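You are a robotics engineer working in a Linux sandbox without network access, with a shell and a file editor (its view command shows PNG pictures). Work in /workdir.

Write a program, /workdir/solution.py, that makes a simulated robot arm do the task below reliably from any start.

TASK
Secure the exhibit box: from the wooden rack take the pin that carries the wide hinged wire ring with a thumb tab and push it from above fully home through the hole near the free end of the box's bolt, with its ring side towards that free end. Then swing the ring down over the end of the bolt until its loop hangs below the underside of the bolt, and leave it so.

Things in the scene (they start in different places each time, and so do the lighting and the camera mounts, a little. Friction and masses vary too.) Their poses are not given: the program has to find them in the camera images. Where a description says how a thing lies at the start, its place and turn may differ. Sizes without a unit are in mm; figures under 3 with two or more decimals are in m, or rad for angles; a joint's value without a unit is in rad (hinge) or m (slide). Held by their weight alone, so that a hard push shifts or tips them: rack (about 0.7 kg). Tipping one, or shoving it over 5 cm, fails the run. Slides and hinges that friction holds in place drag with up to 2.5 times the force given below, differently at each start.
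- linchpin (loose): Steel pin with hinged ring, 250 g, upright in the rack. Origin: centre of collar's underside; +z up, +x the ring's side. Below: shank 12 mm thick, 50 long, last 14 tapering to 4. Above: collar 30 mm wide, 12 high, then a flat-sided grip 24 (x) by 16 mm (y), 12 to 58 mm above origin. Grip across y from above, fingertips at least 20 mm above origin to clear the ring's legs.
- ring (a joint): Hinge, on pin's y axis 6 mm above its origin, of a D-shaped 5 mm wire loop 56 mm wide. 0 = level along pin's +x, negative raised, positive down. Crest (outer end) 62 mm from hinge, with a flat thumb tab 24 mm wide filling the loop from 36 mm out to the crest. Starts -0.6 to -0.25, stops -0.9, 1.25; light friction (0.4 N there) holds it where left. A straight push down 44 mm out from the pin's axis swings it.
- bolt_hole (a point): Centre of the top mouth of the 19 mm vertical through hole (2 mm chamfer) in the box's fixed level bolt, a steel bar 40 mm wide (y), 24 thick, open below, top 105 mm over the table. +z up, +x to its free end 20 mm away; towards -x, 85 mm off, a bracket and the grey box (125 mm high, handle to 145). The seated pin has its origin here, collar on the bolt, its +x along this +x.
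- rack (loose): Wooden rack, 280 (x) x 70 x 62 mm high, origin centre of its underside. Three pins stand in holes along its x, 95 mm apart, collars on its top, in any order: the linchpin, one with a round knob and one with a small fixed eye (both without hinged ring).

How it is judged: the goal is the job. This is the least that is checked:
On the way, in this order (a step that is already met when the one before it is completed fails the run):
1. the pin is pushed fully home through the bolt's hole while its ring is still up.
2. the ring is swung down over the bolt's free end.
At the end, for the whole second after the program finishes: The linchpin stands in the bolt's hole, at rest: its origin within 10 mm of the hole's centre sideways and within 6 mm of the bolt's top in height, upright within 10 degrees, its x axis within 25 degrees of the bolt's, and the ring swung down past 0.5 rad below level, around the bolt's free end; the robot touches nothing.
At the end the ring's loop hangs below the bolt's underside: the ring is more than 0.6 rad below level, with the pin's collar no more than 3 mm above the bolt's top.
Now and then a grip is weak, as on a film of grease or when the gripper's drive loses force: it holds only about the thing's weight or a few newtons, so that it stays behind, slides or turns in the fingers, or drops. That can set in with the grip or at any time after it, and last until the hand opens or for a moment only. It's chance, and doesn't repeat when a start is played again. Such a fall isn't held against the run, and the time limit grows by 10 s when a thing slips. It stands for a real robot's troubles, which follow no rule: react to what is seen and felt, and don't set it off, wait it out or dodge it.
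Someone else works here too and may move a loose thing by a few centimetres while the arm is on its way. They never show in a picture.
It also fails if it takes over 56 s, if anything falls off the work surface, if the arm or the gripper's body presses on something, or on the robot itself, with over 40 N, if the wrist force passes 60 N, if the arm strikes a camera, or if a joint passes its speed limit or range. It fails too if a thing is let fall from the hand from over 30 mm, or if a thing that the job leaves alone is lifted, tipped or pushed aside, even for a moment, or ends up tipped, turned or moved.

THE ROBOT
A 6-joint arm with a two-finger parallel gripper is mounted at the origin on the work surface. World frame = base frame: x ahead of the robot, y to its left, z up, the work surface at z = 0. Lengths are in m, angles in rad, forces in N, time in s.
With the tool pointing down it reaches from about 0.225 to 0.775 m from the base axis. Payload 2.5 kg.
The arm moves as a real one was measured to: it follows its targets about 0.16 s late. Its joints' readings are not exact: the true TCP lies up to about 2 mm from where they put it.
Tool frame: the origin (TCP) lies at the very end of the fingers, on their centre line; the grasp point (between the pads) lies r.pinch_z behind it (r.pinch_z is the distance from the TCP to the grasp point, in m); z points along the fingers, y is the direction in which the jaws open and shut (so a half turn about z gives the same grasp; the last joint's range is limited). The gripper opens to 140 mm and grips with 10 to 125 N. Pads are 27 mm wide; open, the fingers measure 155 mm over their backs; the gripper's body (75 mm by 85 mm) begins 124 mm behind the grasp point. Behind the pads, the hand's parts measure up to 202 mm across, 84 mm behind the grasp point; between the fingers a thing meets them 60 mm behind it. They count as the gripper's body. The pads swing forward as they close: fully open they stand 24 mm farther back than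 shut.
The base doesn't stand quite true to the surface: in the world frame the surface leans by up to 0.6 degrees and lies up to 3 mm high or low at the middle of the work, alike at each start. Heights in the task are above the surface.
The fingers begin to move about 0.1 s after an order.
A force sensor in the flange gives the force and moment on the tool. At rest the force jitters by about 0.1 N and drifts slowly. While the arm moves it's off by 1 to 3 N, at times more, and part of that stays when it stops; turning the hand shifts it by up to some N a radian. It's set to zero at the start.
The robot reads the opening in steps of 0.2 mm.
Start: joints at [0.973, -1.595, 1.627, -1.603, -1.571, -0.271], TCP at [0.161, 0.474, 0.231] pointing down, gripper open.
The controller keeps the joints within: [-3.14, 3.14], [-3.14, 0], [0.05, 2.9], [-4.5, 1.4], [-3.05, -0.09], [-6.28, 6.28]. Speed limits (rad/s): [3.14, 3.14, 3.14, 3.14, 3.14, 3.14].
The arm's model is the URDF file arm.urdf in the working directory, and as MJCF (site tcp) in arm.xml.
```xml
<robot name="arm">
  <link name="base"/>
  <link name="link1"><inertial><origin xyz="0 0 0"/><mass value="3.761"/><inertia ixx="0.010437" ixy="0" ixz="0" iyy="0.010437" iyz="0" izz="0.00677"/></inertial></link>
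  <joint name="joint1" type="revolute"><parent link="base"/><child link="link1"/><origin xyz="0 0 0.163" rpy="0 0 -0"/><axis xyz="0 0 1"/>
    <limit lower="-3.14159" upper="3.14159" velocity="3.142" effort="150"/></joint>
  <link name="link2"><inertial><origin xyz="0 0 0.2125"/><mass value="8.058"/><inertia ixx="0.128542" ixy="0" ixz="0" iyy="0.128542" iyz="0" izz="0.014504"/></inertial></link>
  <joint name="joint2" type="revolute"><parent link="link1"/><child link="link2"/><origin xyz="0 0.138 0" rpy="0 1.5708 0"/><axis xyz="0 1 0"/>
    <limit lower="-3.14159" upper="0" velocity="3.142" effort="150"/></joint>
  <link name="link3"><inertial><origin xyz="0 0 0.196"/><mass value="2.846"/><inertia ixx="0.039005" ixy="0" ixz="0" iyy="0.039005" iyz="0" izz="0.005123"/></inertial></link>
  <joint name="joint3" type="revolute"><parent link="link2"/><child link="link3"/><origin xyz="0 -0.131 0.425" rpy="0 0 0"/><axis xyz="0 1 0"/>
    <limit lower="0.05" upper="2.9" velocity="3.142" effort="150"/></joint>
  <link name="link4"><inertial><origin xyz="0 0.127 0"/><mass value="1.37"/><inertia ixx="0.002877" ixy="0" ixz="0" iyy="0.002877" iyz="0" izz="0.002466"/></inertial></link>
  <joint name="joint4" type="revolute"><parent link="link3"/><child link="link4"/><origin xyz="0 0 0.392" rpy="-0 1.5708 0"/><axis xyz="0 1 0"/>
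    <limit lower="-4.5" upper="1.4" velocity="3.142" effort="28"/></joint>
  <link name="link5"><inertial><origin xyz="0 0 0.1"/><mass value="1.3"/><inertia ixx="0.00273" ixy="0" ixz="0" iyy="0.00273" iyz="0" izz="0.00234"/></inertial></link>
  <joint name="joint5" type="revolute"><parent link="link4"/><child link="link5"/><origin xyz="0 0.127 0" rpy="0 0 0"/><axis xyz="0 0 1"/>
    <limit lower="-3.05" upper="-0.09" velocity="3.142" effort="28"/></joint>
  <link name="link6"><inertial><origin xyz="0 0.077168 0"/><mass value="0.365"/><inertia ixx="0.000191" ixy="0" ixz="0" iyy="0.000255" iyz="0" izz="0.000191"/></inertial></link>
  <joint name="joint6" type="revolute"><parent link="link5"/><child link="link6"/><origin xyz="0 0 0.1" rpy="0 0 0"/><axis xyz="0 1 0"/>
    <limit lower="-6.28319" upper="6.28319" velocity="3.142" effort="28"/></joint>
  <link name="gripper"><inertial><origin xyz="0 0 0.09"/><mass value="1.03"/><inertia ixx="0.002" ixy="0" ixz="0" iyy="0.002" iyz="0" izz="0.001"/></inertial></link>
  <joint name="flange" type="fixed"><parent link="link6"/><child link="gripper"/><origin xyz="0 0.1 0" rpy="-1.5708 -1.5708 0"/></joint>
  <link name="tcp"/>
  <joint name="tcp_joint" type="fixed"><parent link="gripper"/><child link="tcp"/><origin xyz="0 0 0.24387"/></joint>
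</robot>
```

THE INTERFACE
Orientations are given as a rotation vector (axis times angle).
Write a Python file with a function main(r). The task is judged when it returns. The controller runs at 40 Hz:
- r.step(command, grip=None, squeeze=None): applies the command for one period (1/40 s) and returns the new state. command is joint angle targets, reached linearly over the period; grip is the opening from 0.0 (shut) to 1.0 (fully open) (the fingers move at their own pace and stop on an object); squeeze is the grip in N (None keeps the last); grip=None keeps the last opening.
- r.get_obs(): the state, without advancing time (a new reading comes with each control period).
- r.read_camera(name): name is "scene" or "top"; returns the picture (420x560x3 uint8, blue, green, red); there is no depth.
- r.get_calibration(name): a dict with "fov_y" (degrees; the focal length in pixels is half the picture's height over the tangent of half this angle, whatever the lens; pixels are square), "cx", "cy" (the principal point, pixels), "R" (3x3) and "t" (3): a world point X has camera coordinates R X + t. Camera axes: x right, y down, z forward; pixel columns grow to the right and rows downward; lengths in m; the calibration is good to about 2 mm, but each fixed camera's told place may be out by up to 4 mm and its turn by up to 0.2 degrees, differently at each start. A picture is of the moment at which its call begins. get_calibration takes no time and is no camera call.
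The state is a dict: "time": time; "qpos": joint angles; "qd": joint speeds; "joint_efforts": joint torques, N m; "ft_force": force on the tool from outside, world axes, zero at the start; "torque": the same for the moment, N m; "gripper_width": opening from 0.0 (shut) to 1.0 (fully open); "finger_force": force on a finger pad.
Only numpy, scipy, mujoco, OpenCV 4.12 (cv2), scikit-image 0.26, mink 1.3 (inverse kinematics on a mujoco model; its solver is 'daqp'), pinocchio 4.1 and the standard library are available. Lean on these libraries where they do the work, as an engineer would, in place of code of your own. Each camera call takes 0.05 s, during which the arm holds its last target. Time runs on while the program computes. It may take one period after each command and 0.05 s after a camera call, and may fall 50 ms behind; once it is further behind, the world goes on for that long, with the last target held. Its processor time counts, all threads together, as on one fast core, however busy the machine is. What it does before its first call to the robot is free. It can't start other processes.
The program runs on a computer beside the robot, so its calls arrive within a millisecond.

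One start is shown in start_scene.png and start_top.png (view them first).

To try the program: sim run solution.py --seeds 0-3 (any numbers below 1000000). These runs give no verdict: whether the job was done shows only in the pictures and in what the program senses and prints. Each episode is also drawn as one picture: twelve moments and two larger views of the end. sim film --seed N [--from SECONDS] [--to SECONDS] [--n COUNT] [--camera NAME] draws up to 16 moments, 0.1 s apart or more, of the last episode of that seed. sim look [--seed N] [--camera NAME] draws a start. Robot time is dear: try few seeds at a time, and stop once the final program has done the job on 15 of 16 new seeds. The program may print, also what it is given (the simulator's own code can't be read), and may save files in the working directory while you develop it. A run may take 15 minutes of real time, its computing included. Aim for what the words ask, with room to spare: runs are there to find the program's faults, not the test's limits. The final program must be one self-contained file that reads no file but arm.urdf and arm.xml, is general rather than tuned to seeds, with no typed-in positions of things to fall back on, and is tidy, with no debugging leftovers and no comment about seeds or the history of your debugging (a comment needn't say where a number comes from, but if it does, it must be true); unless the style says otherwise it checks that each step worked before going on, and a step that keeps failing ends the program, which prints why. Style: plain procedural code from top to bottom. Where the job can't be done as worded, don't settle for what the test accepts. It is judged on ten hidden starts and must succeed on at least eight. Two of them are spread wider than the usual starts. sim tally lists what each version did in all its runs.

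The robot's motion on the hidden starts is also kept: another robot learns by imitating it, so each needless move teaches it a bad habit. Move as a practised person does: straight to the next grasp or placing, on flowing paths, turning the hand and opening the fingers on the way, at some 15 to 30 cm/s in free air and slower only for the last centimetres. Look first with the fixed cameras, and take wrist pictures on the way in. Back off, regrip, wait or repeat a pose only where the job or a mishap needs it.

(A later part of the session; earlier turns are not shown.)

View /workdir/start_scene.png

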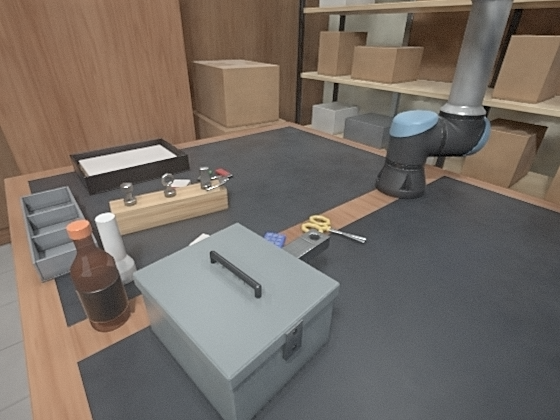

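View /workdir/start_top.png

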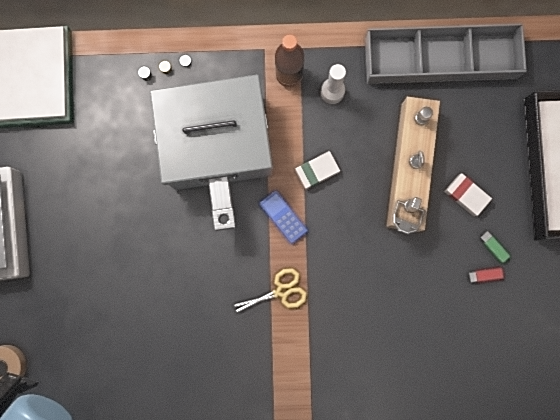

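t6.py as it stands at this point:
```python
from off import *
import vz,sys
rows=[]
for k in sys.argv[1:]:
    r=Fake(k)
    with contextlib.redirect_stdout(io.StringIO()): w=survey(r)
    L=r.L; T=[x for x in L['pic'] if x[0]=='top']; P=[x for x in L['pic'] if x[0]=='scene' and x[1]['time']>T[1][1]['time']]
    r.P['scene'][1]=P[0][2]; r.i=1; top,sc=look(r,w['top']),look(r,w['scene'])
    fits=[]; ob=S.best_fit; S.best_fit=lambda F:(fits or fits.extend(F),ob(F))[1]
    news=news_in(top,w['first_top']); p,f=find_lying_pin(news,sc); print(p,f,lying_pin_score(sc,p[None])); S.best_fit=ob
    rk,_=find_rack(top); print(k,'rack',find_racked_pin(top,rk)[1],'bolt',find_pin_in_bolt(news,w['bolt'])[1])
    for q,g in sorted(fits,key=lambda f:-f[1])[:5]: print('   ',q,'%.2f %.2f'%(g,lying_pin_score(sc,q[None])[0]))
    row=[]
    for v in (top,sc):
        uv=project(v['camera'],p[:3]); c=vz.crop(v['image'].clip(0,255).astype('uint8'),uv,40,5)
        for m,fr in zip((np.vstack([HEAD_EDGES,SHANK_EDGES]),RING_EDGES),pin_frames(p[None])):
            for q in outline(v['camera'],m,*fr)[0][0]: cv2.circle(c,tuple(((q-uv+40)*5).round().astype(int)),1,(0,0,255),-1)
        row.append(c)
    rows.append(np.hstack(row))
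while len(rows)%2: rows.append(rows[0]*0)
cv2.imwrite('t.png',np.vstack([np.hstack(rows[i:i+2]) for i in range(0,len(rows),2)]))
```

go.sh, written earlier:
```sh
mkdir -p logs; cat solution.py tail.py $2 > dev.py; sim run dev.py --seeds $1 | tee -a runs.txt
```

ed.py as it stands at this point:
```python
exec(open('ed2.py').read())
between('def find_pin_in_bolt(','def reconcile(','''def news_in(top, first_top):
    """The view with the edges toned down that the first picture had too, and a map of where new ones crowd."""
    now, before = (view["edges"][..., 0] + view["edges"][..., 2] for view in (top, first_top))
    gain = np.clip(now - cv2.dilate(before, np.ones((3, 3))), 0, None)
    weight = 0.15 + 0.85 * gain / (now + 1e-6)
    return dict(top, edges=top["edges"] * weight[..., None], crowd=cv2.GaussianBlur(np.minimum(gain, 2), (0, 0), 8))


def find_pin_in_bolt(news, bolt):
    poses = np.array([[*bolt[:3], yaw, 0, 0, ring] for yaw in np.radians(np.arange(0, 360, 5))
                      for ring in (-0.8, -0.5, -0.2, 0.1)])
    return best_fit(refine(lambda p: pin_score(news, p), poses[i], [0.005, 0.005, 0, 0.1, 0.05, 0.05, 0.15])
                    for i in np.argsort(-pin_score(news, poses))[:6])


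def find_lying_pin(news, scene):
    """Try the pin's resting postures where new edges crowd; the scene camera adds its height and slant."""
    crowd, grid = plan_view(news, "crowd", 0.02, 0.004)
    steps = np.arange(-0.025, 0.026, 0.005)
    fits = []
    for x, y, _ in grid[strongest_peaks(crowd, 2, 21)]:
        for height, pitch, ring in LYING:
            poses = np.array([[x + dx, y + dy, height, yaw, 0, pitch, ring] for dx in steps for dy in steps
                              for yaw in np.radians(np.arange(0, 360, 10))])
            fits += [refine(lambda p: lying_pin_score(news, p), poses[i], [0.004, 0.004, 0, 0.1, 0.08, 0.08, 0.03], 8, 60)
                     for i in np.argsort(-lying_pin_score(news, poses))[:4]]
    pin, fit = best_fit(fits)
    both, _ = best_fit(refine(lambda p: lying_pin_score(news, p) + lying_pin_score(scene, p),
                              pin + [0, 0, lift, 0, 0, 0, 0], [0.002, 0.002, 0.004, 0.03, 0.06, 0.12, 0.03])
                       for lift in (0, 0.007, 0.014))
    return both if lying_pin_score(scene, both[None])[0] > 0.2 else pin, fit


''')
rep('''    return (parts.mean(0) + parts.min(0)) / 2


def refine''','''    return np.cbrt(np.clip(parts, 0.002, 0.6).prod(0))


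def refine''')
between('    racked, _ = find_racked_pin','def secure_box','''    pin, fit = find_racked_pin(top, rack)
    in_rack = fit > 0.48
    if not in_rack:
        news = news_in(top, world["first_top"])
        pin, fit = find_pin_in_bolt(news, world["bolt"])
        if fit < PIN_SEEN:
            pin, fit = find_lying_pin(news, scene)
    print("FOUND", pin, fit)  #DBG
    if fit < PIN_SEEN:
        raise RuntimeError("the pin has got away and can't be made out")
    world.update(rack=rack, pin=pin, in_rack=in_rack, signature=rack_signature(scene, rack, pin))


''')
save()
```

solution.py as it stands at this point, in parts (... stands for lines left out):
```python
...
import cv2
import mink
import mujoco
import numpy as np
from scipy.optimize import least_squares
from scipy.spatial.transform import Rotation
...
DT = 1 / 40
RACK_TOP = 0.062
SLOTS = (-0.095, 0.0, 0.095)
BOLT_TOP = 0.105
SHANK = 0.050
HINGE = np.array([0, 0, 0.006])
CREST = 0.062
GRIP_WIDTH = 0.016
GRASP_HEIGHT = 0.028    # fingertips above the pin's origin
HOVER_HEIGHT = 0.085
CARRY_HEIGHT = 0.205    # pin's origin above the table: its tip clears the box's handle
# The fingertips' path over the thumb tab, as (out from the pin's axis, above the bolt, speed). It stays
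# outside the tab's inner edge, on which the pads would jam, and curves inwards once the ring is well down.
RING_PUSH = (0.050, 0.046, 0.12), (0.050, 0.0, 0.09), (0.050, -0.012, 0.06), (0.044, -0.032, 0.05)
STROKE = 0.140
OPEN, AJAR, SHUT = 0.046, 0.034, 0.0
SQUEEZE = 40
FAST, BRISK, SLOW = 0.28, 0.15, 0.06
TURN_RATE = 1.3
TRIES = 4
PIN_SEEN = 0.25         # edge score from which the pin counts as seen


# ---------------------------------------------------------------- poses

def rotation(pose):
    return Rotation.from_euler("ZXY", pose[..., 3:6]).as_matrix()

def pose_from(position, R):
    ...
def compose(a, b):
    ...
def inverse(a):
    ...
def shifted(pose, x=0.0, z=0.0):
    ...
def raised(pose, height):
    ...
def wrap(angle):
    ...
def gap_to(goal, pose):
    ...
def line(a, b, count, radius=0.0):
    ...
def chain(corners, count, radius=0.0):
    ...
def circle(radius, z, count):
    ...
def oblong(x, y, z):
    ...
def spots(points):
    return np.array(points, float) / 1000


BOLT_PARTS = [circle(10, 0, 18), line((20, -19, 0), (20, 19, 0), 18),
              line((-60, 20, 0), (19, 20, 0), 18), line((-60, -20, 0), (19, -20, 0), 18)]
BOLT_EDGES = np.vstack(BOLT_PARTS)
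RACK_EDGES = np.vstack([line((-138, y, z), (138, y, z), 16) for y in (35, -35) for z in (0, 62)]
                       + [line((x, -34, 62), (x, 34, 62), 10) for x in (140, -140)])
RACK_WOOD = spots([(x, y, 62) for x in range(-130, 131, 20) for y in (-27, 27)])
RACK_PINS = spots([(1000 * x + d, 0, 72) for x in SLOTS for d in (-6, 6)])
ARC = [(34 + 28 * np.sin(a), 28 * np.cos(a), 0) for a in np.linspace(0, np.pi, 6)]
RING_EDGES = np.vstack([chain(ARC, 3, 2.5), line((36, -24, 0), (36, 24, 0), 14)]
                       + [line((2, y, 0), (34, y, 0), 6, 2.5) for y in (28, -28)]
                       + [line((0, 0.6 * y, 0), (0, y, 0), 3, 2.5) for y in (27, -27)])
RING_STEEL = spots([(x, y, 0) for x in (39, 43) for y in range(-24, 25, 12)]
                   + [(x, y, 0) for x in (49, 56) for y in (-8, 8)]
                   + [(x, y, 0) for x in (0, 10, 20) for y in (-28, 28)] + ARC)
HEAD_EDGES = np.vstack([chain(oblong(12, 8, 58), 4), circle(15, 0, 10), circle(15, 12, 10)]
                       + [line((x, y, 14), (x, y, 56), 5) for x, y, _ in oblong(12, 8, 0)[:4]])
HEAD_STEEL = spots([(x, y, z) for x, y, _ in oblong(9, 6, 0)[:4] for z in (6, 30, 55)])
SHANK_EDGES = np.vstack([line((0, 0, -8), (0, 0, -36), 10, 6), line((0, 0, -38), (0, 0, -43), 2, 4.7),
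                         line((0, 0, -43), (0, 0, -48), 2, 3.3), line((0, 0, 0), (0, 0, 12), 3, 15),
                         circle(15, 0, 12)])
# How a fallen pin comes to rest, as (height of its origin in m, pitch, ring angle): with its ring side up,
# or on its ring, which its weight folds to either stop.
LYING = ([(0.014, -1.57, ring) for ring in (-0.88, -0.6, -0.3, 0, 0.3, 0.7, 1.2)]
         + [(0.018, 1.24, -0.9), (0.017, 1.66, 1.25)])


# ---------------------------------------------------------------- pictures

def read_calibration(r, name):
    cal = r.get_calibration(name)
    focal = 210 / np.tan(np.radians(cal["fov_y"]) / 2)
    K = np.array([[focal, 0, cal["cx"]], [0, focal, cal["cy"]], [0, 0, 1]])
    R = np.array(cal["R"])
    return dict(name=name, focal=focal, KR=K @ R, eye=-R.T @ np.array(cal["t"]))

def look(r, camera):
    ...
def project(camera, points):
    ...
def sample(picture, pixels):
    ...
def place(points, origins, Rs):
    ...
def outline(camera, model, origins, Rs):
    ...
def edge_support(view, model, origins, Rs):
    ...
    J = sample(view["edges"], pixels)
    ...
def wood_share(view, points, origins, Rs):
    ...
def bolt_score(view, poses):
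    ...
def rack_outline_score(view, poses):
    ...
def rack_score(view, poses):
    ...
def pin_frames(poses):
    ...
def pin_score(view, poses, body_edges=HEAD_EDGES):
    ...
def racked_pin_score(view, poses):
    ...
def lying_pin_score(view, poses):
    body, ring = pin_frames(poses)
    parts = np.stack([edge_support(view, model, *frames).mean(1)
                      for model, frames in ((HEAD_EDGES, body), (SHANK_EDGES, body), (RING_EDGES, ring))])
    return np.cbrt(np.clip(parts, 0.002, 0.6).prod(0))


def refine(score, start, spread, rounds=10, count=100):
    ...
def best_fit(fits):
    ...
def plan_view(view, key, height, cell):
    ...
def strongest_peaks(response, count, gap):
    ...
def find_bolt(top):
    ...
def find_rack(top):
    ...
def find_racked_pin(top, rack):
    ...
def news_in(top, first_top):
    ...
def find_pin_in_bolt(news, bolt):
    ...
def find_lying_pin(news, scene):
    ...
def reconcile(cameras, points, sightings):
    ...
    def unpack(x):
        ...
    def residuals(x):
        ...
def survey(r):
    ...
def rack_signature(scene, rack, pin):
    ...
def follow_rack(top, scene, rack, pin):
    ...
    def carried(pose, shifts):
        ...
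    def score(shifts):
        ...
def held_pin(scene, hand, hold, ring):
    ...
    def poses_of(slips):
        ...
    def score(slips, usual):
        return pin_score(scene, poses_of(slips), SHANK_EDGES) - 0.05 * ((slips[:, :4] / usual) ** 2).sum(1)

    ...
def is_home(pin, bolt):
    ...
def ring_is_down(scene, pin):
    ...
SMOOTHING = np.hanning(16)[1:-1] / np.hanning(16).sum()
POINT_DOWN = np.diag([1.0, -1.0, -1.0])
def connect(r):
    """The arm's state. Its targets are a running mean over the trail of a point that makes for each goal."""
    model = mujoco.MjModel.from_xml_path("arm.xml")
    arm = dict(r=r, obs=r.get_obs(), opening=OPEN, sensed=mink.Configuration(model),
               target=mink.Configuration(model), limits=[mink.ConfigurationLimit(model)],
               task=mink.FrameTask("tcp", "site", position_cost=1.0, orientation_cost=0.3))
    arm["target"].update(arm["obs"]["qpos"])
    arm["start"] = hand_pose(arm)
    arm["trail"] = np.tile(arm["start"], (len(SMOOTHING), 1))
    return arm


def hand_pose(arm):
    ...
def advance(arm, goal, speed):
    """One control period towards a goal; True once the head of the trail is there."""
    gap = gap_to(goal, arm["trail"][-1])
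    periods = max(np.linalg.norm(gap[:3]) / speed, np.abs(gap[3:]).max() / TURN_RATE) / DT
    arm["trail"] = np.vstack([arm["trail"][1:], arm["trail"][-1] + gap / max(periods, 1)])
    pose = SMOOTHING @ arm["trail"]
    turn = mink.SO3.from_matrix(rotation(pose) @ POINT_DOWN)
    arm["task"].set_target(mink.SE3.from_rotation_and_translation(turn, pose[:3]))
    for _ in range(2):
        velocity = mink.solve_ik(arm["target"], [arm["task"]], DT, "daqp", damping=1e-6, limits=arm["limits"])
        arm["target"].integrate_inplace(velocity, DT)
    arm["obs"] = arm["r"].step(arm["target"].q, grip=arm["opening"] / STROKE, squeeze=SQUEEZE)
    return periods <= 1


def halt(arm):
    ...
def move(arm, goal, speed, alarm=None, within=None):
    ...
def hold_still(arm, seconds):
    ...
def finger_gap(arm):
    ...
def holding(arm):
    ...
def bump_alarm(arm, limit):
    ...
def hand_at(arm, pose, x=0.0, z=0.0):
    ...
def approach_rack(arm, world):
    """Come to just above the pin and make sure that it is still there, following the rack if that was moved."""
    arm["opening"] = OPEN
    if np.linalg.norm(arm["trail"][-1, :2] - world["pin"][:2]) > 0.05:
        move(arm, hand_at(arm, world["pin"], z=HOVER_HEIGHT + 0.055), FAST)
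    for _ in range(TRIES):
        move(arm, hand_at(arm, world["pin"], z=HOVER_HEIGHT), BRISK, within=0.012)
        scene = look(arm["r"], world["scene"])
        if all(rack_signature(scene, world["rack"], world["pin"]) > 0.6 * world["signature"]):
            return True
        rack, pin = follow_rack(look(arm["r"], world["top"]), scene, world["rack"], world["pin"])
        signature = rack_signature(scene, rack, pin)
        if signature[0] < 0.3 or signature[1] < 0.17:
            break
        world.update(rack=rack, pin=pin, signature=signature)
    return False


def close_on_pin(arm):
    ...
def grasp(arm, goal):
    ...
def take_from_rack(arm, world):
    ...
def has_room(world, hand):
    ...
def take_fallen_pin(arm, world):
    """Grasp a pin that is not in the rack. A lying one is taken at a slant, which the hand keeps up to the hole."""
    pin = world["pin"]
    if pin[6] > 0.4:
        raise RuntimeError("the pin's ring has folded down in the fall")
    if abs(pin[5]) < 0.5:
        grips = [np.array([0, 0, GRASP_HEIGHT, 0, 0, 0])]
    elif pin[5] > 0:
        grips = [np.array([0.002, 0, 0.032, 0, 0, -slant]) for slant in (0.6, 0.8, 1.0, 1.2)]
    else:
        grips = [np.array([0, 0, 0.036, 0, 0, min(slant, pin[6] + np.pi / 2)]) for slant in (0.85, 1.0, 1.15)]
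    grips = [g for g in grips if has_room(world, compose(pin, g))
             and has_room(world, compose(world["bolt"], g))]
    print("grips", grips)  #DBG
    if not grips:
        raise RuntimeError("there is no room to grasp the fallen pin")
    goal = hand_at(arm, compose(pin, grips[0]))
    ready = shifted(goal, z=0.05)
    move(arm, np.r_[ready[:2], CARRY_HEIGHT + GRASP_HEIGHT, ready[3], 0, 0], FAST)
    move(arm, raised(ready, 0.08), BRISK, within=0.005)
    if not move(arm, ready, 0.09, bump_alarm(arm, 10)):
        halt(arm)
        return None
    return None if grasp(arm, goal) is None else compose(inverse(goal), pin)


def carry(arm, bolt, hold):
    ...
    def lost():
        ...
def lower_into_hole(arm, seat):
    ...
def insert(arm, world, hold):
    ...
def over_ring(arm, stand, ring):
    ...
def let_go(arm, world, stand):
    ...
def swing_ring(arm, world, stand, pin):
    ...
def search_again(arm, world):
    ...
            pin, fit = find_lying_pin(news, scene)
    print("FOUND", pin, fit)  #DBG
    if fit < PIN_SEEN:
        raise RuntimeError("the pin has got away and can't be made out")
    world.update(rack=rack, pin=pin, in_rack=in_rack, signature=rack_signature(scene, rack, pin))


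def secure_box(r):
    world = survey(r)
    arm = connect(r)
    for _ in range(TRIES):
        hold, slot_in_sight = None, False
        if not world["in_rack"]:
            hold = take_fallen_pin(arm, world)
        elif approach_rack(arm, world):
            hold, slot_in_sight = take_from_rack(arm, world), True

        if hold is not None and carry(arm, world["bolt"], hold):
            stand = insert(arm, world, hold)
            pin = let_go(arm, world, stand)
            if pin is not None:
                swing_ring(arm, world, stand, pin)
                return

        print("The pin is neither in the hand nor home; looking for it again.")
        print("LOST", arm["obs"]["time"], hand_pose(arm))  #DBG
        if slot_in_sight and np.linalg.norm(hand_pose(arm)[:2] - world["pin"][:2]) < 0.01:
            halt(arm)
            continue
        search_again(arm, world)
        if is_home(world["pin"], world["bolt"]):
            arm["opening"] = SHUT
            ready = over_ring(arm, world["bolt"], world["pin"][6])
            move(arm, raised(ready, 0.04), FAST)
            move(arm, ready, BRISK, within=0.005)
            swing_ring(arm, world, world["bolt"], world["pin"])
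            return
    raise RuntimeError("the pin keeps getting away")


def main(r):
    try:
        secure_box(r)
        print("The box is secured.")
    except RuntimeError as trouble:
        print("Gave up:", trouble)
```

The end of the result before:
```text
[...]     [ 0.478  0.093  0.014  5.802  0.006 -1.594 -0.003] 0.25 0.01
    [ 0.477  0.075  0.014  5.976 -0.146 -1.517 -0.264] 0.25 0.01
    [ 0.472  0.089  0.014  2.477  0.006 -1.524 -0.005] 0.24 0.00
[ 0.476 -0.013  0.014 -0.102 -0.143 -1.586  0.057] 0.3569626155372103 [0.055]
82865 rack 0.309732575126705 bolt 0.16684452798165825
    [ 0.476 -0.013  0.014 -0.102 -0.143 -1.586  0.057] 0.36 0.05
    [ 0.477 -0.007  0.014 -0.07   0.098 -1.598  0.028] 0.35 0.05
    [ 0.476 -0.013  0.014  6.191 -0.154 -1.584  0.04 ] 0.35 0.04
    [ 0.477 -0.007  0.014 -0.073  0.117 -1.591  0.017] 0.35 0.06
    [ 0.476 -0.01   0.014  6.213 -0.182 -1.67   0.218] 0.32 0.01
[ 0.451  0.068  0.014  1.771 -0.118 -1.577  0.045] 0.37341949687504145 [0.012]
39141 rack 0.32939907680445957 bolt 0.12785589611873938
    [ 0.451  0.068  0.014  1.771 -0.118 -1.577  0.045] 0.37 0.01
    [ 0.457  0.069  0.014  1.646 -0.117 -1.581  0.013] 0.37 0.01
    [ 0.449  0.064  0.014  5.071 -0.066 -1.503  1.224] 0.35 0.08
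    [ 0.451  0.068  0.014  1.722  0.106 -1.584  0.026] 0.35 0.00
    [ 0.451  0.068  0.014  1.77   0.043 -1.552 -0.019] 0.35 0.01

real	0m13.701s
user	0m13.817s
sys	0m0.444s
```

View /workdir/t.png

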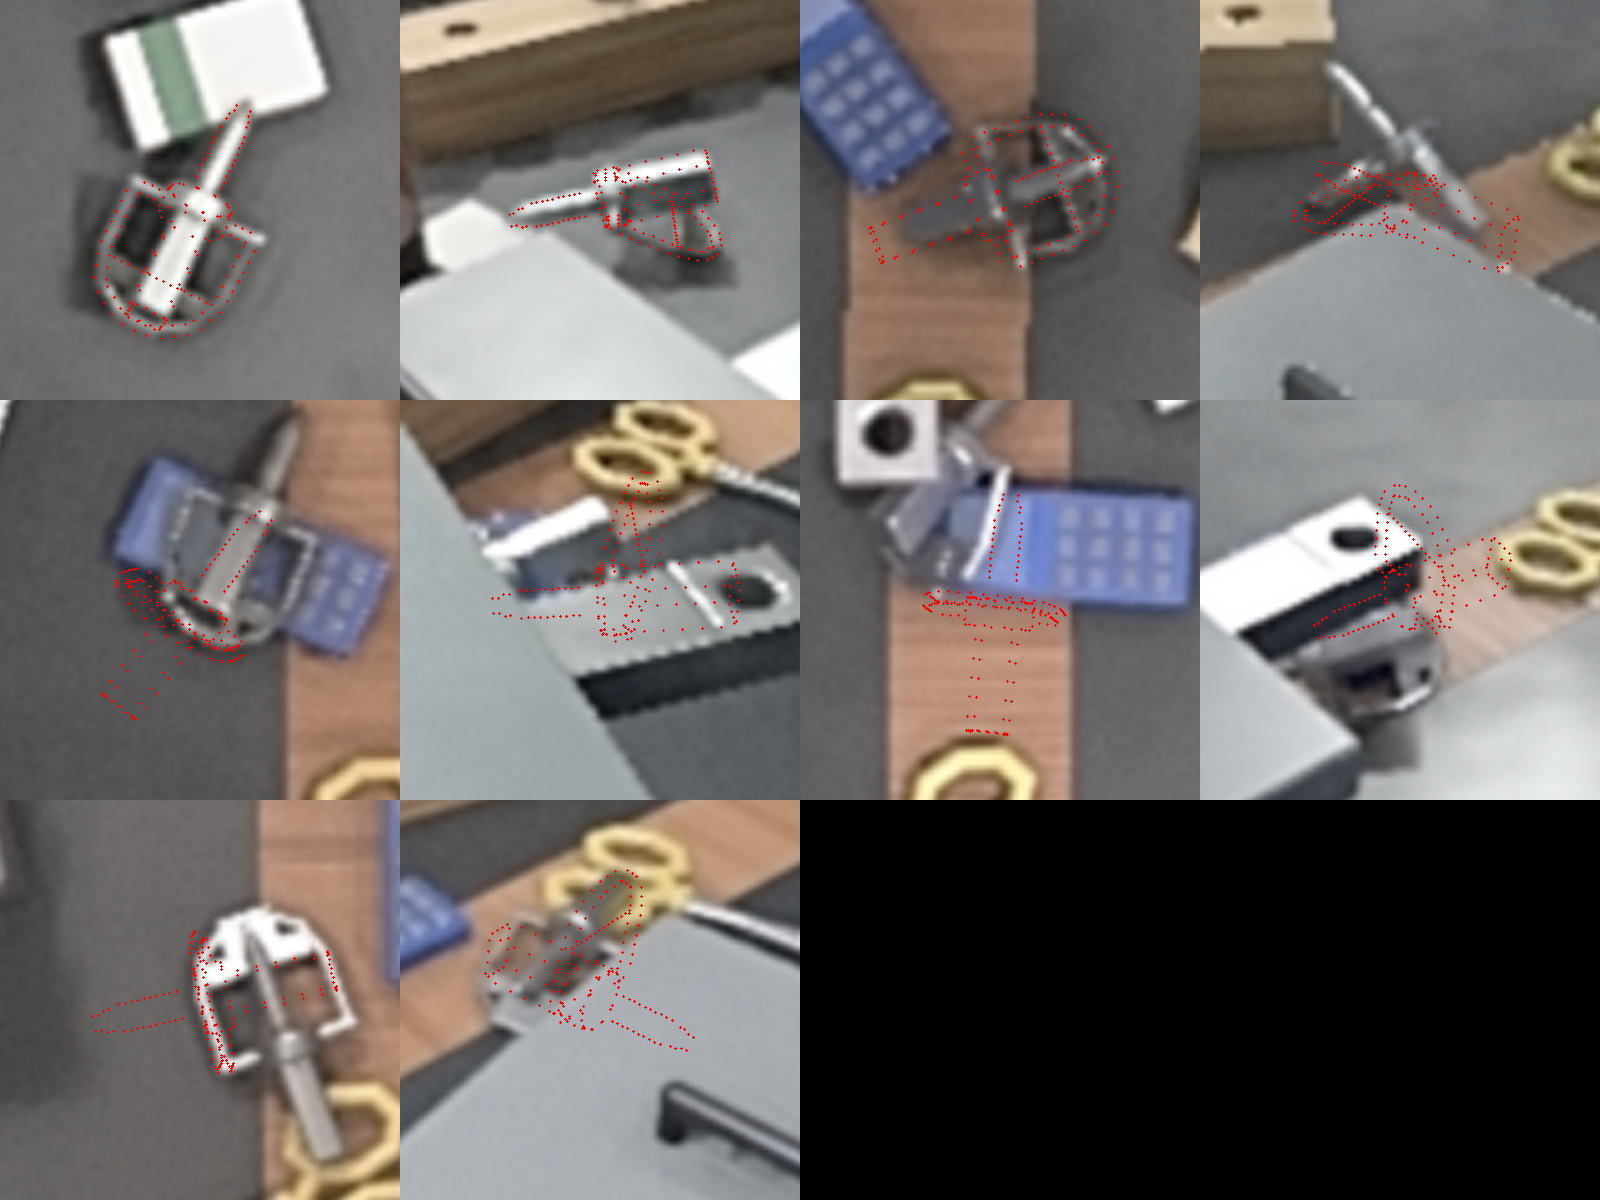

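```bash
cd /workdir; cat > ed.py <<'E'
exec(open('ed2.py').read())
between('HEAD_EDGES =','# How a fallen','''GRIP_EDGES = np.vstack([chain(oblong(12, 8, 58), 4)]
                       + [line((x, y, 14), (x, y, 56), 5) for x, y, _ in oblong(12, 8, 0)[:4]])
HEAD_EDGES = np.vstack([GRIP_EDGES, circle(15, 0, 10), circle(15, 12, 10)])
HEAD_STEEL = spots([(x, y, z) for x, y, _ in oblong(9, 6, 0)[:4] for z in (6, 30, 55)])
SHANK_EDGES = np.vstack([line((0, 0, -8), (0, 0, -36), 10, 6), line((0, 0, -38), (0, 0, -43), 2, 4.7),
                         line((0, 0, -43), (0, 0, -48), 2, 3.3)])
BELOW_PADS_EDGES = np.vstack([SHANK_EDGES, line((0, 0, 0), (0, 0, 12), 3, 15), circle(15, 0, 12)])
''')
rep('poses_of(slips), SHANK_EDGES','poses_of(slips), BELOW_PADS_EDGES')
rep('((HEAD_EDGES, body), (SHANK','((GRIP_EDGES, body), (SHANK')
rep('''np.arange(0, 360, 10))])
''','''np.arange(0, 360, 10))])
            poses[:, :2] -= place(RING_STEEL, *pin_frames(poses)[1]).mean(1)[:, :2] / 2 - poses[:, :2] / 2
''')
s=s.replace('''poses[:, :2] -= place(RING_STEEL, *pin_frames(poses)[1]).mean(1)[:, :2] / 2 - poses[:, :2] / 2''','''to_ring = place(RING_STEEL, *pin_frames(poses)[1]).mean(1) - poses[:, :3]
            poses[:, :2] -= 0.6 * to_ring[:, :2]''')
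save()
E
python ed.py;  python t6.py 12846 95623 96537 82865 39141
```

View /workdir/t.png

```text
[ 0.57  -0.173  0.014  5.833 -0.044 -1.471 -0.268] 0.6 [0.01]
12846 rack 0.3347034396538492 bolt 0.14884988863452236
    [ 0.57  -0.173  0.014  5.833 -0.044 -1.471 -0.268] 0.60 0.01
    [ 0.573 -0.173  0.014  5.81   0.058 -1.45  -0.342] 0.60 0.01
    [ 0.574 -0.173  0.014  5.794  0.082 -1.49  -0.292] 0.60 0.04
    [ 0.57  -0.173  0.014  5.836  0.005 -1.657 -0.036] 0.60 0.04
    [ 0.571 -0.174  0.014  5.851  0.056 -1.674 -0.03 ] 0.60 0.04
[ 0.498 -0.03   0.014  5.072 -0.003 -1.597  0.009] 0.3245532044445298 [0.009]
95623 rack 0.3859739818541973 bolt 0.15294909628810982
    [ 0.498 -0.03   0.014  5.072 -0.003 -1.597  0.009] 0.32 0.01
    [ 0.498 -0.03   0.014  5.058 -0.019 -1.619  0.036] 0.32 0.01
    [ 0.499 -0.032  0.014  5.09   0.083 -1.565  0.694] 0.32 0.01
    [ 0.536 -0.045  0.018  3.209  0.102  1.294 -0.895] 0.30 0.04
    [ 0.495 -0.023  0.014  5.056  0.107 -1.575  1.231] 0.29 0.01
[ 0.524  0.056  0.018  2.742  0.016  1.245 -0.868] 0.46947498452088277 [0.013]
96537 rack 0.31213714086841154 bolt 0.1268964397055243
    [ 0.524  0.056  0.018  2.742  0.016  1.245 -0.868] 0.47 0.01
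    [ 0.524  0.056  0.018  2.736 -0.019  1.236 -0.851] 0.47 0.02
    [ 0.524  0.056  0.014  5.877  0.074 -1.579 -0.902] 0.42 0.02
    [ 0.524  0.056  0.014  5.845  0.077 -1.579 -0.892] 0.41 0.03
    [ 0.523  0.056  0.014  5.836  0.061 -1.584 -0.862] 0.40 0.03
[ 0.537  0.02   0.014  0.045 -0.048 -1.603 -0.863] 0.26016669643820195 [0.021]
82865 rack 0.309732575126705 bolt 0.16684452798165825
    [ 0.537  0.02   0.014  0.045 -0.048 -1.603 -0.863] 0.26 0.02
    [ 0.478 -0.004  0.014  4.433 -0.02  -1.58   0.016] 0.25 0.00
    [ 0.486 -0.034  0.014  4.534  0.001 -1.53  -0.881] 0.23 0.06
    [ 0.48  -0.037  0.014  1.601 -0.    -1.479  0.71 ] 0.23 0.01
    [ 0.484 -0.005  0.014  4.537 -0.066 -1.587  0.014] 0.22 0.02
[ 0.434  0.031  0.014  3.451  0.055 -1.51  -0.894] 0.585776845552468 [0.009]
39141 rack 0.32939907680445957 bolt 0.12785589611873938
    [ 0.434  0.031  0.014  3.451  0.055 -1.51  -0.894] 0.59 0.01
    [ 0.433  0.032  0.014  3.468 -0.082 -1.509 -0.876] 0.58 0.01
    [ 0.433  0.032  0.014  3.462 -0.04  -1.508 -0.869] 0.58 0.01
    [ 0.434  0.03   0.014  3.441  0.068 -1.509 -0.592] 0.52 0.02
    [ 0.433  0.031  0.014  3.475 -0.063 -1.509 -0.594] 0.51 0.02
```

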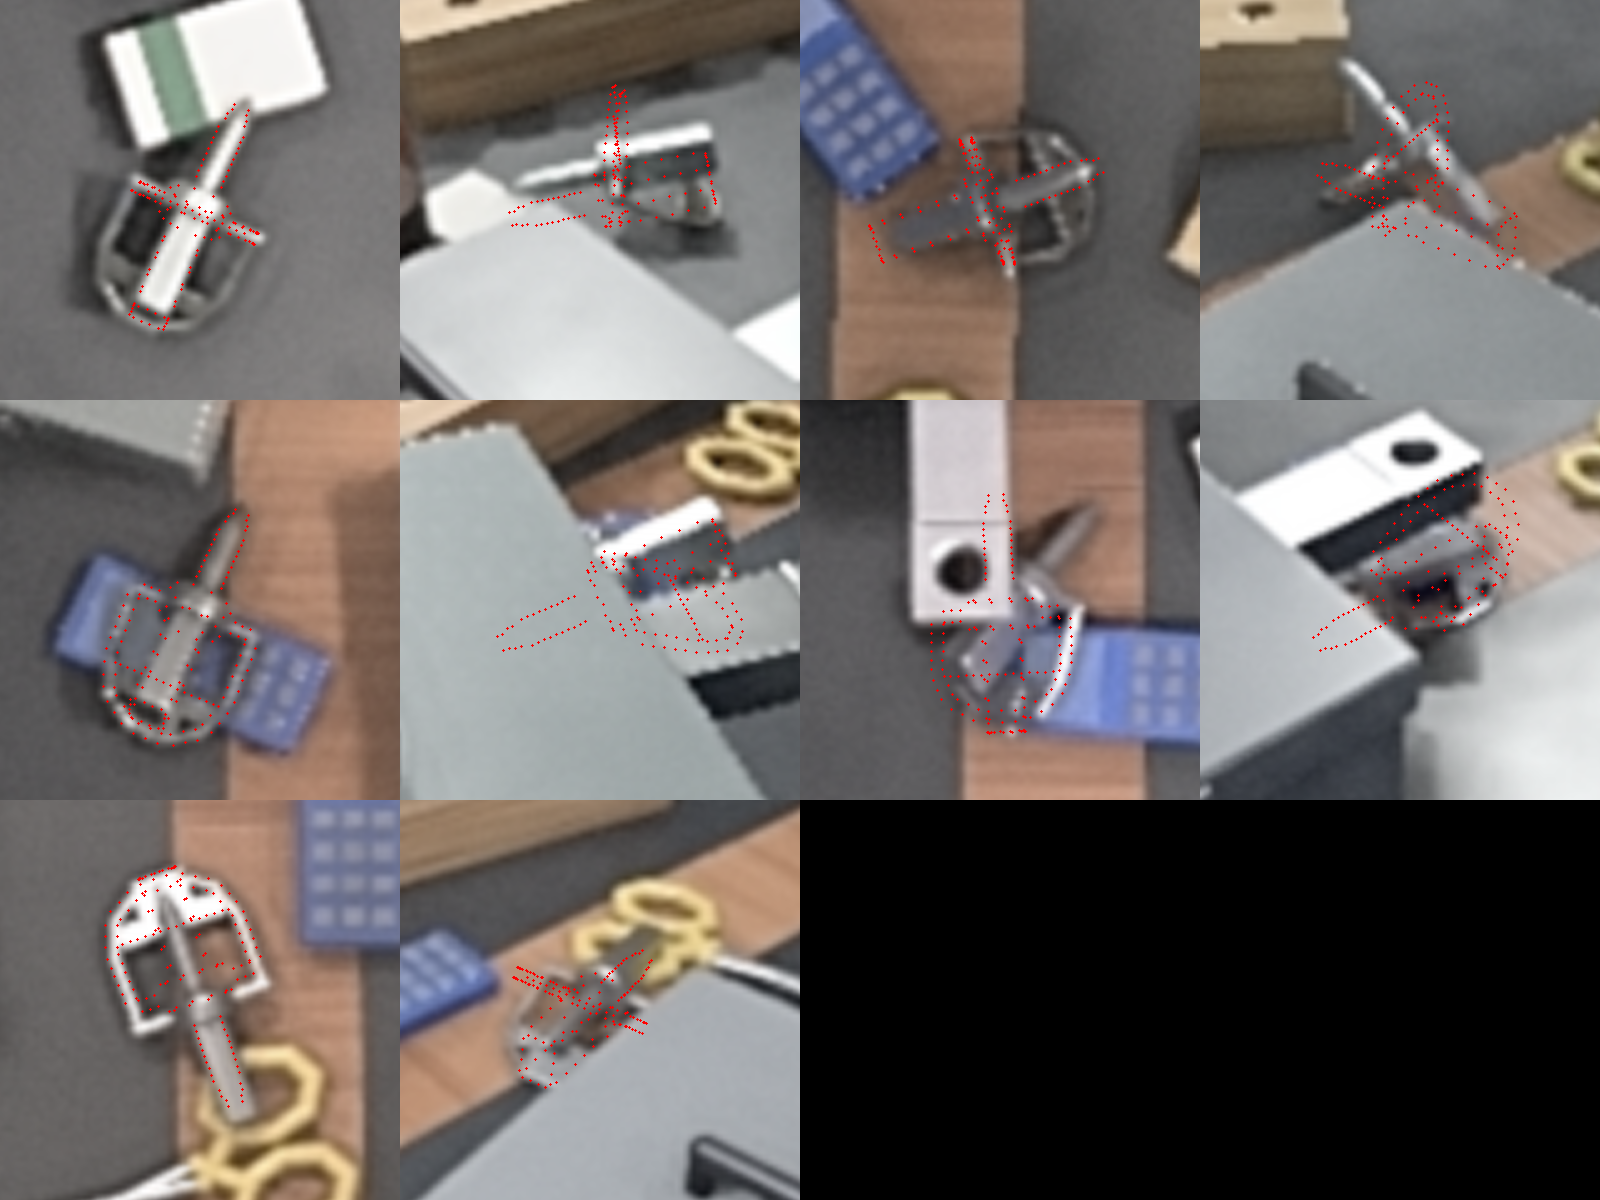

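```bash
cd /workdir; cat > ed.py <<'E'
exec(open('ed2.py').read())
between('# How a fallen','\n\n# ---------------------------------------------------------------- pictures','')
between('def find_lying_pin(','def reconcile(','''def find_lying_pin(news, scene):
    """Look, where new edges crowd, for the pin lying on its tip and its fully raised ring.

    The scene camera adds height and slant if it sees the pin, which may have landed on something.
    """
    crowd, grid = plan_view(news, "crowd", 0.02, 0.004)
    steps = np.arange(-0.024, 0.025, 0.004)
    fits = []
    for x, y, _ in grid[strongest_peaks(crowd, 3, 21)]:
        poses = np.array([[x + dx - 0.02 * np.cos(yaw), y + dy - 0.02 * np.sin(yaw), 0.02, yaw, 0, 1.24, -0.9]
                          for dx in steps for dy in steps for yaw in np.radians(np.arange(0, 360, 8))])
        fits += [refine(lambda p: lying_pin_score(news, p), poses[i], [0.004, 0.004, 0, 0.1, 0.08, 0.08, 0])
                 for i in np.argsort(-lying_pin_score(news, poses))[:5]]
    pin, fit = best_fit(fits)
    both, _ = best_fit(refine(lambda p: lying_pin_score(news, p) + lying_pin_score(scene, p),
                              pin + [0, 0, lift, 0, 0, 0, 0], [0.002, 0.002, 0.004, 0.03, 0.06, 0.12, 0])
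                       for lift in (0, 0.007, 0.014))
    return both if lying_pin_score(scene, both[None])[0] > 0.2 else pin, fit


''')
between('''    if pin[6] > 0.4:''','''    grips = [g for''','''    if abs(pin[5]) < 0.5:
        grips = [np.array([0, 0, GRASP_HEIGHT, 0, 0, 0])]
    else:
        grips = [np.array([0.001, 0, 0.032, 0, 0, -slant]) for slant in (0.6, 0.8, 1.0, 1.2)]
''')
rep('''            pin, fit = find_lying_pin(news, scene)
    print("FOUND", pin, fit)  #DBG
    if fit < PIN_SEEN:
        raise RuntimeError("the pin has got away and can't be made out")
''','''            pin, fit = find_lying_pin(news, scene)
            print("LYING", pin, fit)  #DBG
            if fit < 0.35:
                raise RuntimeError("the pin has fallen, and is not seen lying in a way that it can be picked up")
    print("FOUND", pin, fit)  #DBG
''')
rep('np.clip(parts, 0.002, 0.6)','np.maximum(parts, 0.002)')
save()
E
python ed.py; python t6.py 12846 95623 96537 82865 39141 | grep -v '^    '; sed -i 's#+0.6+(abs#+0.45+(abs#; s#/100\*1.6#/100*1.4#' drop.py; for s in 16 19 32-35; do sh go.sh $s drop.py | grep -v drawn; done
```

```text
[ 0.567 -0.171  0.029  2.642 -0.008  1.369 -0.9  ] 0.7493984608695091 [0.452]
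12846 rack 0.3347034396538492 bolt 0.14884988863452236
[ 0.536 -0.045  0.02   3.202  0.081  1.301 -0.9  ] 0.2952963224976681 [0.036]
95623 rack 0.3859739818541973 bolt 0.15294909628810982
[ 0.524  0.056  0.02   2.744  0.014  1.255 -0.9  ] 0.4678009490963018 [0.022]
96537 rack 0.31213714086841154 bolt 0.1268964397055243
[ 0.484 -0.041  0.02   1.412 -0.127  1.245 -0.9  ] 0.2476581681113418 [0.012]
82865 rack 0.309732575126705 bolt 0.16684452798165825
[ 0.43   0.03   0.031  0.348 -0.144  1.351 -0.9  ] 0.5337177548713186 [0.238]
39141 rack 0.32939907680445957 bolt 0.12785589611873938
seed 16: ran (29.73 s, 0.78 s of it while the program computed)
  peaks (forces smoothed over 0.04 s; joint_speed as a share of its limit): {'wrist_N': 15.89, 'joint_speed': 0.85}
  printed:
    LOG 12846
    fits [1.4046 1.8922 0.6925] [0.5642 0.0768 3.214 ] [ 0.56   -0.35    2.9696 -0.3731]
    touch [ 0.0004  0.0025 -0.    ]
    DROP at 7.038721103827656
    The pin is neither in the hand nor home; looking for it again.
    LOST 7.5083 [ 0.5631 -0.2155  0.232  -0.0976 -0.     -0.    ]
    LYING [ 0.5741 -0.2264  0.0216  2.7965  0.0754  1.2711 -0.9   ] 0.7622695034969438
    FOUND [ 0.5741 -0.2264  0.0216  2.7965  0.0754  1.2711 -0.9   ] 0.7622695034969438
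    grips [array([ 0.001,  0.   ,  0.032,  0.   ,  0.   , -0.6  ])]
    held [ 0.0009 -0.0021 -0.0015 -0.0135 -0.8599] 0.49415647985064015
    seat 0.0022298575179591495 [-0.3233  0.5224 13.4413]
    seated [ 0.0009 -0.0032  0.0011  0.0465  0.0514 -0.0388 -0.8498] 0.38043427460876533
    push 0.0538271208104229
    push -0.03038389249713147
    ring 0.5013187814374531 0.21571873756822318 0.9500000000000001
    The box is secured.
1 run
seed 19: ran (11.19 s, 0.74 s of it while the program computed)
  peaks (forces smoothed over 0.04 s; joint_speed as a share of its limit): {'wrist_N': 4.08, 'joint_speed': 0.3}
  printed:
    LOG 96537
    fits [1.3354 2.2258 0.6761] [0.5227 0.188  2.8233] [ 0.5365 -0.0801  3.2407 -0.5796]
    DROP at 5.9119617378681895
    The pin is neither in the hand nor home; looking for it again.
    LOST 6.3667 [ 0.5303  0.0004  0.2333 -0.0276 -0.0001 -0.0002]
    LYING [ 0.55    0.041   0.02    1.3143 -0.0177  1.1348 -0.9   ] 0.30597752557577157
    Gave up: the pin has fallen, and is not seen lying in a way that it can be picked up
1 run
seed 32: ran (25.19 s, 0.29 s of it while the program computed)
  peaks (forces smoothed over 0.04 s; joint_speed as a share of its limit): {'wrist_N': 17.1, 'joint_speed': 0.33}
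  printed:
    LOG 97016
    fits [1.4395 2.004  0.6756] [0.4933 0.1497 3.3188] [ 0.3753 -0.2685  2.8098 -0.5228]
    DROP at 6.087824889586493
    The pin is neither in the hand nor home; looking for it again.
    LOST 6.5583 [ 0.3788 -0.2582  0.2259 -0.3155 -0.0008 -0.0009]
    FOUND [ 0.3743 -0.2685  0.0636  2.7825  0.      0.     -0.3833] 0.7424736004636123
    held [ 0.0015 -0.002   0.     -0.0116 -0.3201] 0.4154207916557406
    seat 0.0008437059363567423 [-3.2355  0.1654 14.9389]
    seated [-0.0005  0.0014 -0.0008  0.011   0.0234 -0.0166 -0.4265] 0.45158235910787003
    push -0.03033575849321163
    ring 0.40280298378696827 0.38284418766285827 0.7500000000000001
    The box is secured.
seed 33: ran (27.46 s, 0.93 s of it while the program computed)
  peaks (forces smoothed over 0.04 s; joint_speed as a share of its limit): {'wrist_N': 17.2, 'joint_speed': 0.54}
  printed:
    LOG 3280
    fits [1.363  1.9674 0.7874] [0.4351 0.263  2.97  ] [ 0.4567 -0.1895  3.1918 -0.6035]
    DROP at 6.834792872172967
    The pin is neither in the hand nor home; looking for it again.
    LOST 7.3083 [ 0.4434  0.0654  0.2334 -0.0753  0.      0.    ]
    LYING [ 0.4661  0.0395  0.02    2.9751 -0.0166  1.2283 -0.9   ] 0.5114858564916052
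    FOUND [ 0.4661  0.0395  0.02    2.9751 -0.0166  1.2283 -0.9   ] 0.5114858564916052
    grips [array([ 0.001,  0.   ,  0.032,  0.   ,  0.   , -0.8  ]), array([ 0.001,  0.   ,  0.032,  0.   ,  0.   , -1.   ])]
    held [-0.0002  0.0004  0.0003 -0.0088 -0.8987] 0.4901587308041552
    seat 0.002255473449561285 [ 3.7699  0.2862 16.7078]
    seated [ 0.0031  0.002   0.0022  0.0813 -0.008  -0.0201 -0.8406] 0.563893650018731
    push 0.047078220143184246
    push -0.030383270808553214
    ring 0.4510700002365633 0.3319223433907377 0.85
    The box is secured.
seed 34: ran (18.95 s, 0.2 s of it while the program computed)
  peaks (forces smoothed over 0.04 s; joint_speed as a share of its limit): {'wrist_N': 15.29, 'joint_speed': 0.3}
  printed:
    LOG 98011
    fits [1.2414 1.8144 0.6847] [0.4776 0.2749 3.2432] [ 0.4199 -0.2322  3.442  -0.5268]
    DROP at 5.9051222862266
    The pin is neither in the hand nor home; looking for it again.
    LOST 6.375 [ 0.4222 -0.2272  0.215   0.2981 -0.0009 -0.0004]
    held [-0.002   0.0013 -0.0006  0.0001 -0.3145] 0.4637492183286618
    seat 0.0017746979395520668 [-1.1642 -0.6898 12.5231]
    seated [-0.0019 -0.0008  0.0002  0.0245 -0.0028  0.0289 -0.3205] 0.6806646067657856
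    push -0.03035288428138941
    ring 0.4767838749902653 0.3677480961557368 0.7500000000000001
    The box is secured.
seed 35: ran (24.47 s, 0.23 s of it while the program computed)
  peaks (forces smoothed over 0.04 s; joint_speed as a share of its limit): {'wrist_N': 13.89, 'joint_speed': 0.24}
  printed:
    LOG 48327
    fits [1.4456 1.8699 0.757 ] [0.5244 0.1522 3.4538] [ 0.5561 -0.147   3.0419 -0.5741]
    DROP at 6.029068024513125
    The pin is neither in the hand nor home; looking for it again.
    LOST 6.4917 [ 0.5504 -0.1026  0.2324 -0.0346 -0.0002 -0.0004]
    FOUND [ 0.5537 -0.1496  0.0626  2.5998  0.      0.     -0.3107] 0.8856582284817416
    touch [ 0.0013  0.0022 -0.    ]
    held [ 0.0013  0.0008  0.0006  0.0009 -0.3338] 0.4978874952242109
    seat -0.0003911908696578037 [-2.3945 -0.0891 12.0552]
    seated [ 0.001   0.0017  0.0005  0.0252 -0.0213 -0.0317 -0.2955] 0.39848552024633604
    push -0.03037173630047281
    ring 0.38461168485312525 0.5134073981220366 0.7500000000000001
    The box is secured.
4 run
```

```bash
cd /workdir; cat > ed.py <<'E'
exec(open('ed2.py').read())
rep('''    arm = dict(r=r, obs=r.get_obs(), opening=OPEN, sensed=mink.Configuration(model),
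               target=mink.Configuration(model), limits=[mink.ConfigurationLimit(model)],
''','''    speeds = {model.joint(j).name: JOINT_SPEED / IK_STEPS for j in range(model.njnt)}
    arm = dict(r=r, obs=r.get_obs(), opening=OPEN, sensed=mink.Configuration(model), target=mink.Configuration(model),
               limits=[mink.ConfigurationLimit(model), mink.VelocityLimit(model, speeds)],
''')
rep('for _ in range(2):','for _ in range(IK_STEPS):')
rep('TURN_RATE = 1.3\n','TURN_RATE = 1.3\nJOINT_SPEED = 2.4\nIK_STEPS = 2\n')
rep('''        if all(rack_signature(scene, world["rack"], world["pin"]) > 0.6 * world["signature"]):
''','''        signature, before = rack_signature(scene, world["rack"], world["pin"]), world["signature"]
        if all((signature > 0.6 * before) | (before < 0.2)):
''')
rep('signature[1] < 0.17','signature[1] < 0.2')
between('def secure_box(','def main','''def secure_box(r):
    world = survey(r)
    arm = connect(r)
    for attempt in range(TRIES):
        at_rack = world["in_rack"] and approach_rack(arm, world)
        hold = None
        if at_rack:
            hold = take_from_rack(arm, world)
        elif not world["in_rack"]:
            hold = take_fallen_pin(arm, world)

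        if hold is not None and carry(arm, world["bolt"], hold):
            stand = insert(arm, world, hold)
            pin = let_go(arm, world, stand)
            if pin is not None:
                swing_ring(arm, world, stand, pin)
                return

        print("The pin is neither in the hand nor home; looking for it again.")
        print("LOST", arm["obs"]["time"], hand_pose(arm))  #DBG
        # A pin that stayed behind is taken again on the spot, but not twice running without a look from above.
        if at_rack and attempt % 2 == 0 and np.linalg.norm(hand_pose(arm)[:2] - world["pin"][:2]) < 0.015:
            halt(arm)
            continue
        search_again(arm, world)
        if is_home(world["pin"], world["bolt"]):
            arm["opening"] = SHUT
            ready = over_ring(arm, world["bolt"], world["pin"][6])
            move(arm, raised(ready, 0.04), FAST)
            move(arm, ready, BRISK, within=0.005)
            swing_ring(arm, world, world["bolt"], world["pin"])
            return
    raise RuntimeError("the pin keeps getting away")


''')
save()
E
python ed.py
cat > mv.py <<'E'

_s0=survey
def survey(r):
    w=_s0(r); g=np.random.default_rng(int(abs(r.get_calibration('top')['t'][1])*1e7))
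    a=g.uniform(0,6.28); d=np.r_[.035*np.cos(a),.035*np.sin(a),0,g.uniform(-.15,.15),0,0]; print('FAKE MOVE',d)
    rel=compose(inverse(w['rack']),w['pin']); w['rack']=w['rack']+d; w['pin'][:6]=compose(w['rack'],rel); return w
_step=_R.step
def _s(s,c,grip=None,squeeze=None):
    o=s.r.get_obs()
    if not hasattr(s,'t0') and grip==0 and 12<o['gripper_width']*140<17 and o['finger_force']>20:
        s.t0=o['time']+1.3; s.n=1+int(abs(s.r.get_calibration('top')['t'][1])*1e7)%2; print('SLIDE',s.n)
    if hasattr(s,'t0') and s.t0<o['time'] and s.n>0: grip=.125; s.n-=1
    return _step(s,c,grip,squeeze)
_R.step=_s
E
sh go.sh 36-39 mv.py | grep -v drawn
```

```text
seed 36: ran (15.23 s, 0.23 s of it while the program computed)
  peaks (forces smoothed over 0.04 s; joint_speed as a share of its limit): {'wrist_N': 12.81, 'joint_speed': 0.29}
  printed:
    LOG 25983
    fits [1.358  1.841  0.8787] [0.5489 0.14   3.073 ] [ 0.5192 -0.1519  3.4651 -0.5153]
    FAKE MOVE [ 0.0348 -0.0041  0.      0.0135  0.      0.    ]
    MOVED [-0.0358  0.0043 -0.0134] 2.079149029046023
    SLIDE 2
    held [-0.0007 -0.0021 -0.0017  0.0091 -0.4534] 0.18615650314371127
    HELD WIDE [-0.0004 -0.0003 -0.0104 -0.0093 -0.5158] 0.5035813347452945
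    seat 0.00217789423273812 [-1.5709  0.0848  9.0986]
    seated [ 0.0005  0.0006  0.0014  0.024   0.0088 -0.0463 -0.5458] 0.46563790500501256
    push -0.030366750946054663
    ring 0.3829931819942494 0.35703454678985613 0.85
    The box is secured.
seed 37: ran (16.67 s, 0.25 s of it while the program computed)
  peaks (forces smoothed over 0.04 s; joint_speed as a share of its limit): {'wrist_N': 11.05, 'joint_speed': 0.25}
  printed:
    LOG 12771
    fits [1.2346 2.045  0.6438] [0.5003 0.2302 3.2825] [ 0.5927 -0.2652  2.57   -0.4315]
    FAKE MOVE [-0.0051 -0.0346  0.     -0.0912  0.      0.    ]
    MOVED [0.0045 0.0341 0.089 ] 2.412956442283593
    SLIDE 2
    held [-0.0007 -0.0014 -0.0013  0.0037 -0.311 ] 0.1406143765307551
    HELD WIDE [ 0.0015 -0.0007 -0.0128  0.0049 -0.4118] 0.41993948735249775
    seat -0.0014129118153549114 [-1.9905  0.6035 12.81  ]
    seated [ 0.0024  0.0017  0.0002 -0.0134  0.0188  0.0031 -0.4733] 0.5764800689153744
    push -0.030330073093156718
    ring 0.4445091803831058 0.24622557830517056 0.9500000000000001
    The box is secured.
seed 38: ran (16.03 s, 0.31 s of it while the program computed)
  peaks (forces smoothed over 0.04 s; joint_speed as a share of its limit): {'wrist_N': 19.21, 'joint_speed': 0.26}
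  printed:
    LOG 10173
    fits [1.4139 1.7678 0.861 ] [0.4445 0.1715 3.2225] [ 0.4817 -0.267   2.8404 -0.3306]
    FAKE MOVE [ 0.026   0.0234  0.     -0.0246  0.      0.    ]
    MOVED [-0.0257 -0.0248  0.0146] 2.052195481881528
    SLIDE 2
    held [-0.0008 -0.0008 -0.0016 -0.0057 -0.2292] 0.261101774711356
    HELD WIDE [-0.0011  0.0003 -0.0115 -0.0321 -0.2676] 0.6094294789219011
    seat 0.0014361833706437455 [-2.3329 -0.1876 15.4018]
    seated [-0.001  -0.0011 -0.      0.0245  0.0091 -0.0399 -0.2498] 0.5710246552271492
    push -0.030310980322426365
    ring 0.48590934658721946 0.4077939042747133 0.7500000000000001
    The box is secured.
seed 39: ran (15.12 s, 0.25 s of it while the program computed)
  peaks (forces smoothed over 0.04 s; joint_speed as a share of its limit): {'wrist_N': 12.71, 'joint_speed': 0.26}
  printed:
    LOG 86823
    fits [1.3959 1.801  0.9396] [0.4982 0.1625 3.4144] [ 0.4901 -0.1579  3.2586 -0.5391]
    FAKE MOVE [-0.028   0.021   0.     -0.1212  0.      0.    ]
    MOVED [ 0.0253 -0.0326  0.1215] 2.048696733167004
    SLIDE 2
    held [-0.0012 -0.0023 -0.0026  0.0067 -0.4229] 0.26548019612084106
    HELD WIDE [-0.0002  0.0004 -0.0129 -0.0674 -0.4191] 0.5593601751562025
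    seat 0.0011652198313577555 [-0.9419  0.1335  9.93  ]
    seated [ 0.0031  0.0018  0.0009  0.0175 -0.0028 -0.0277 -0.5322] 0.5998644403330412
    push -0.03029551133993616
    ring 0.4675514400140117 0.3179305050758888 0.7000000000000001
    The box is secured.
4 run
```

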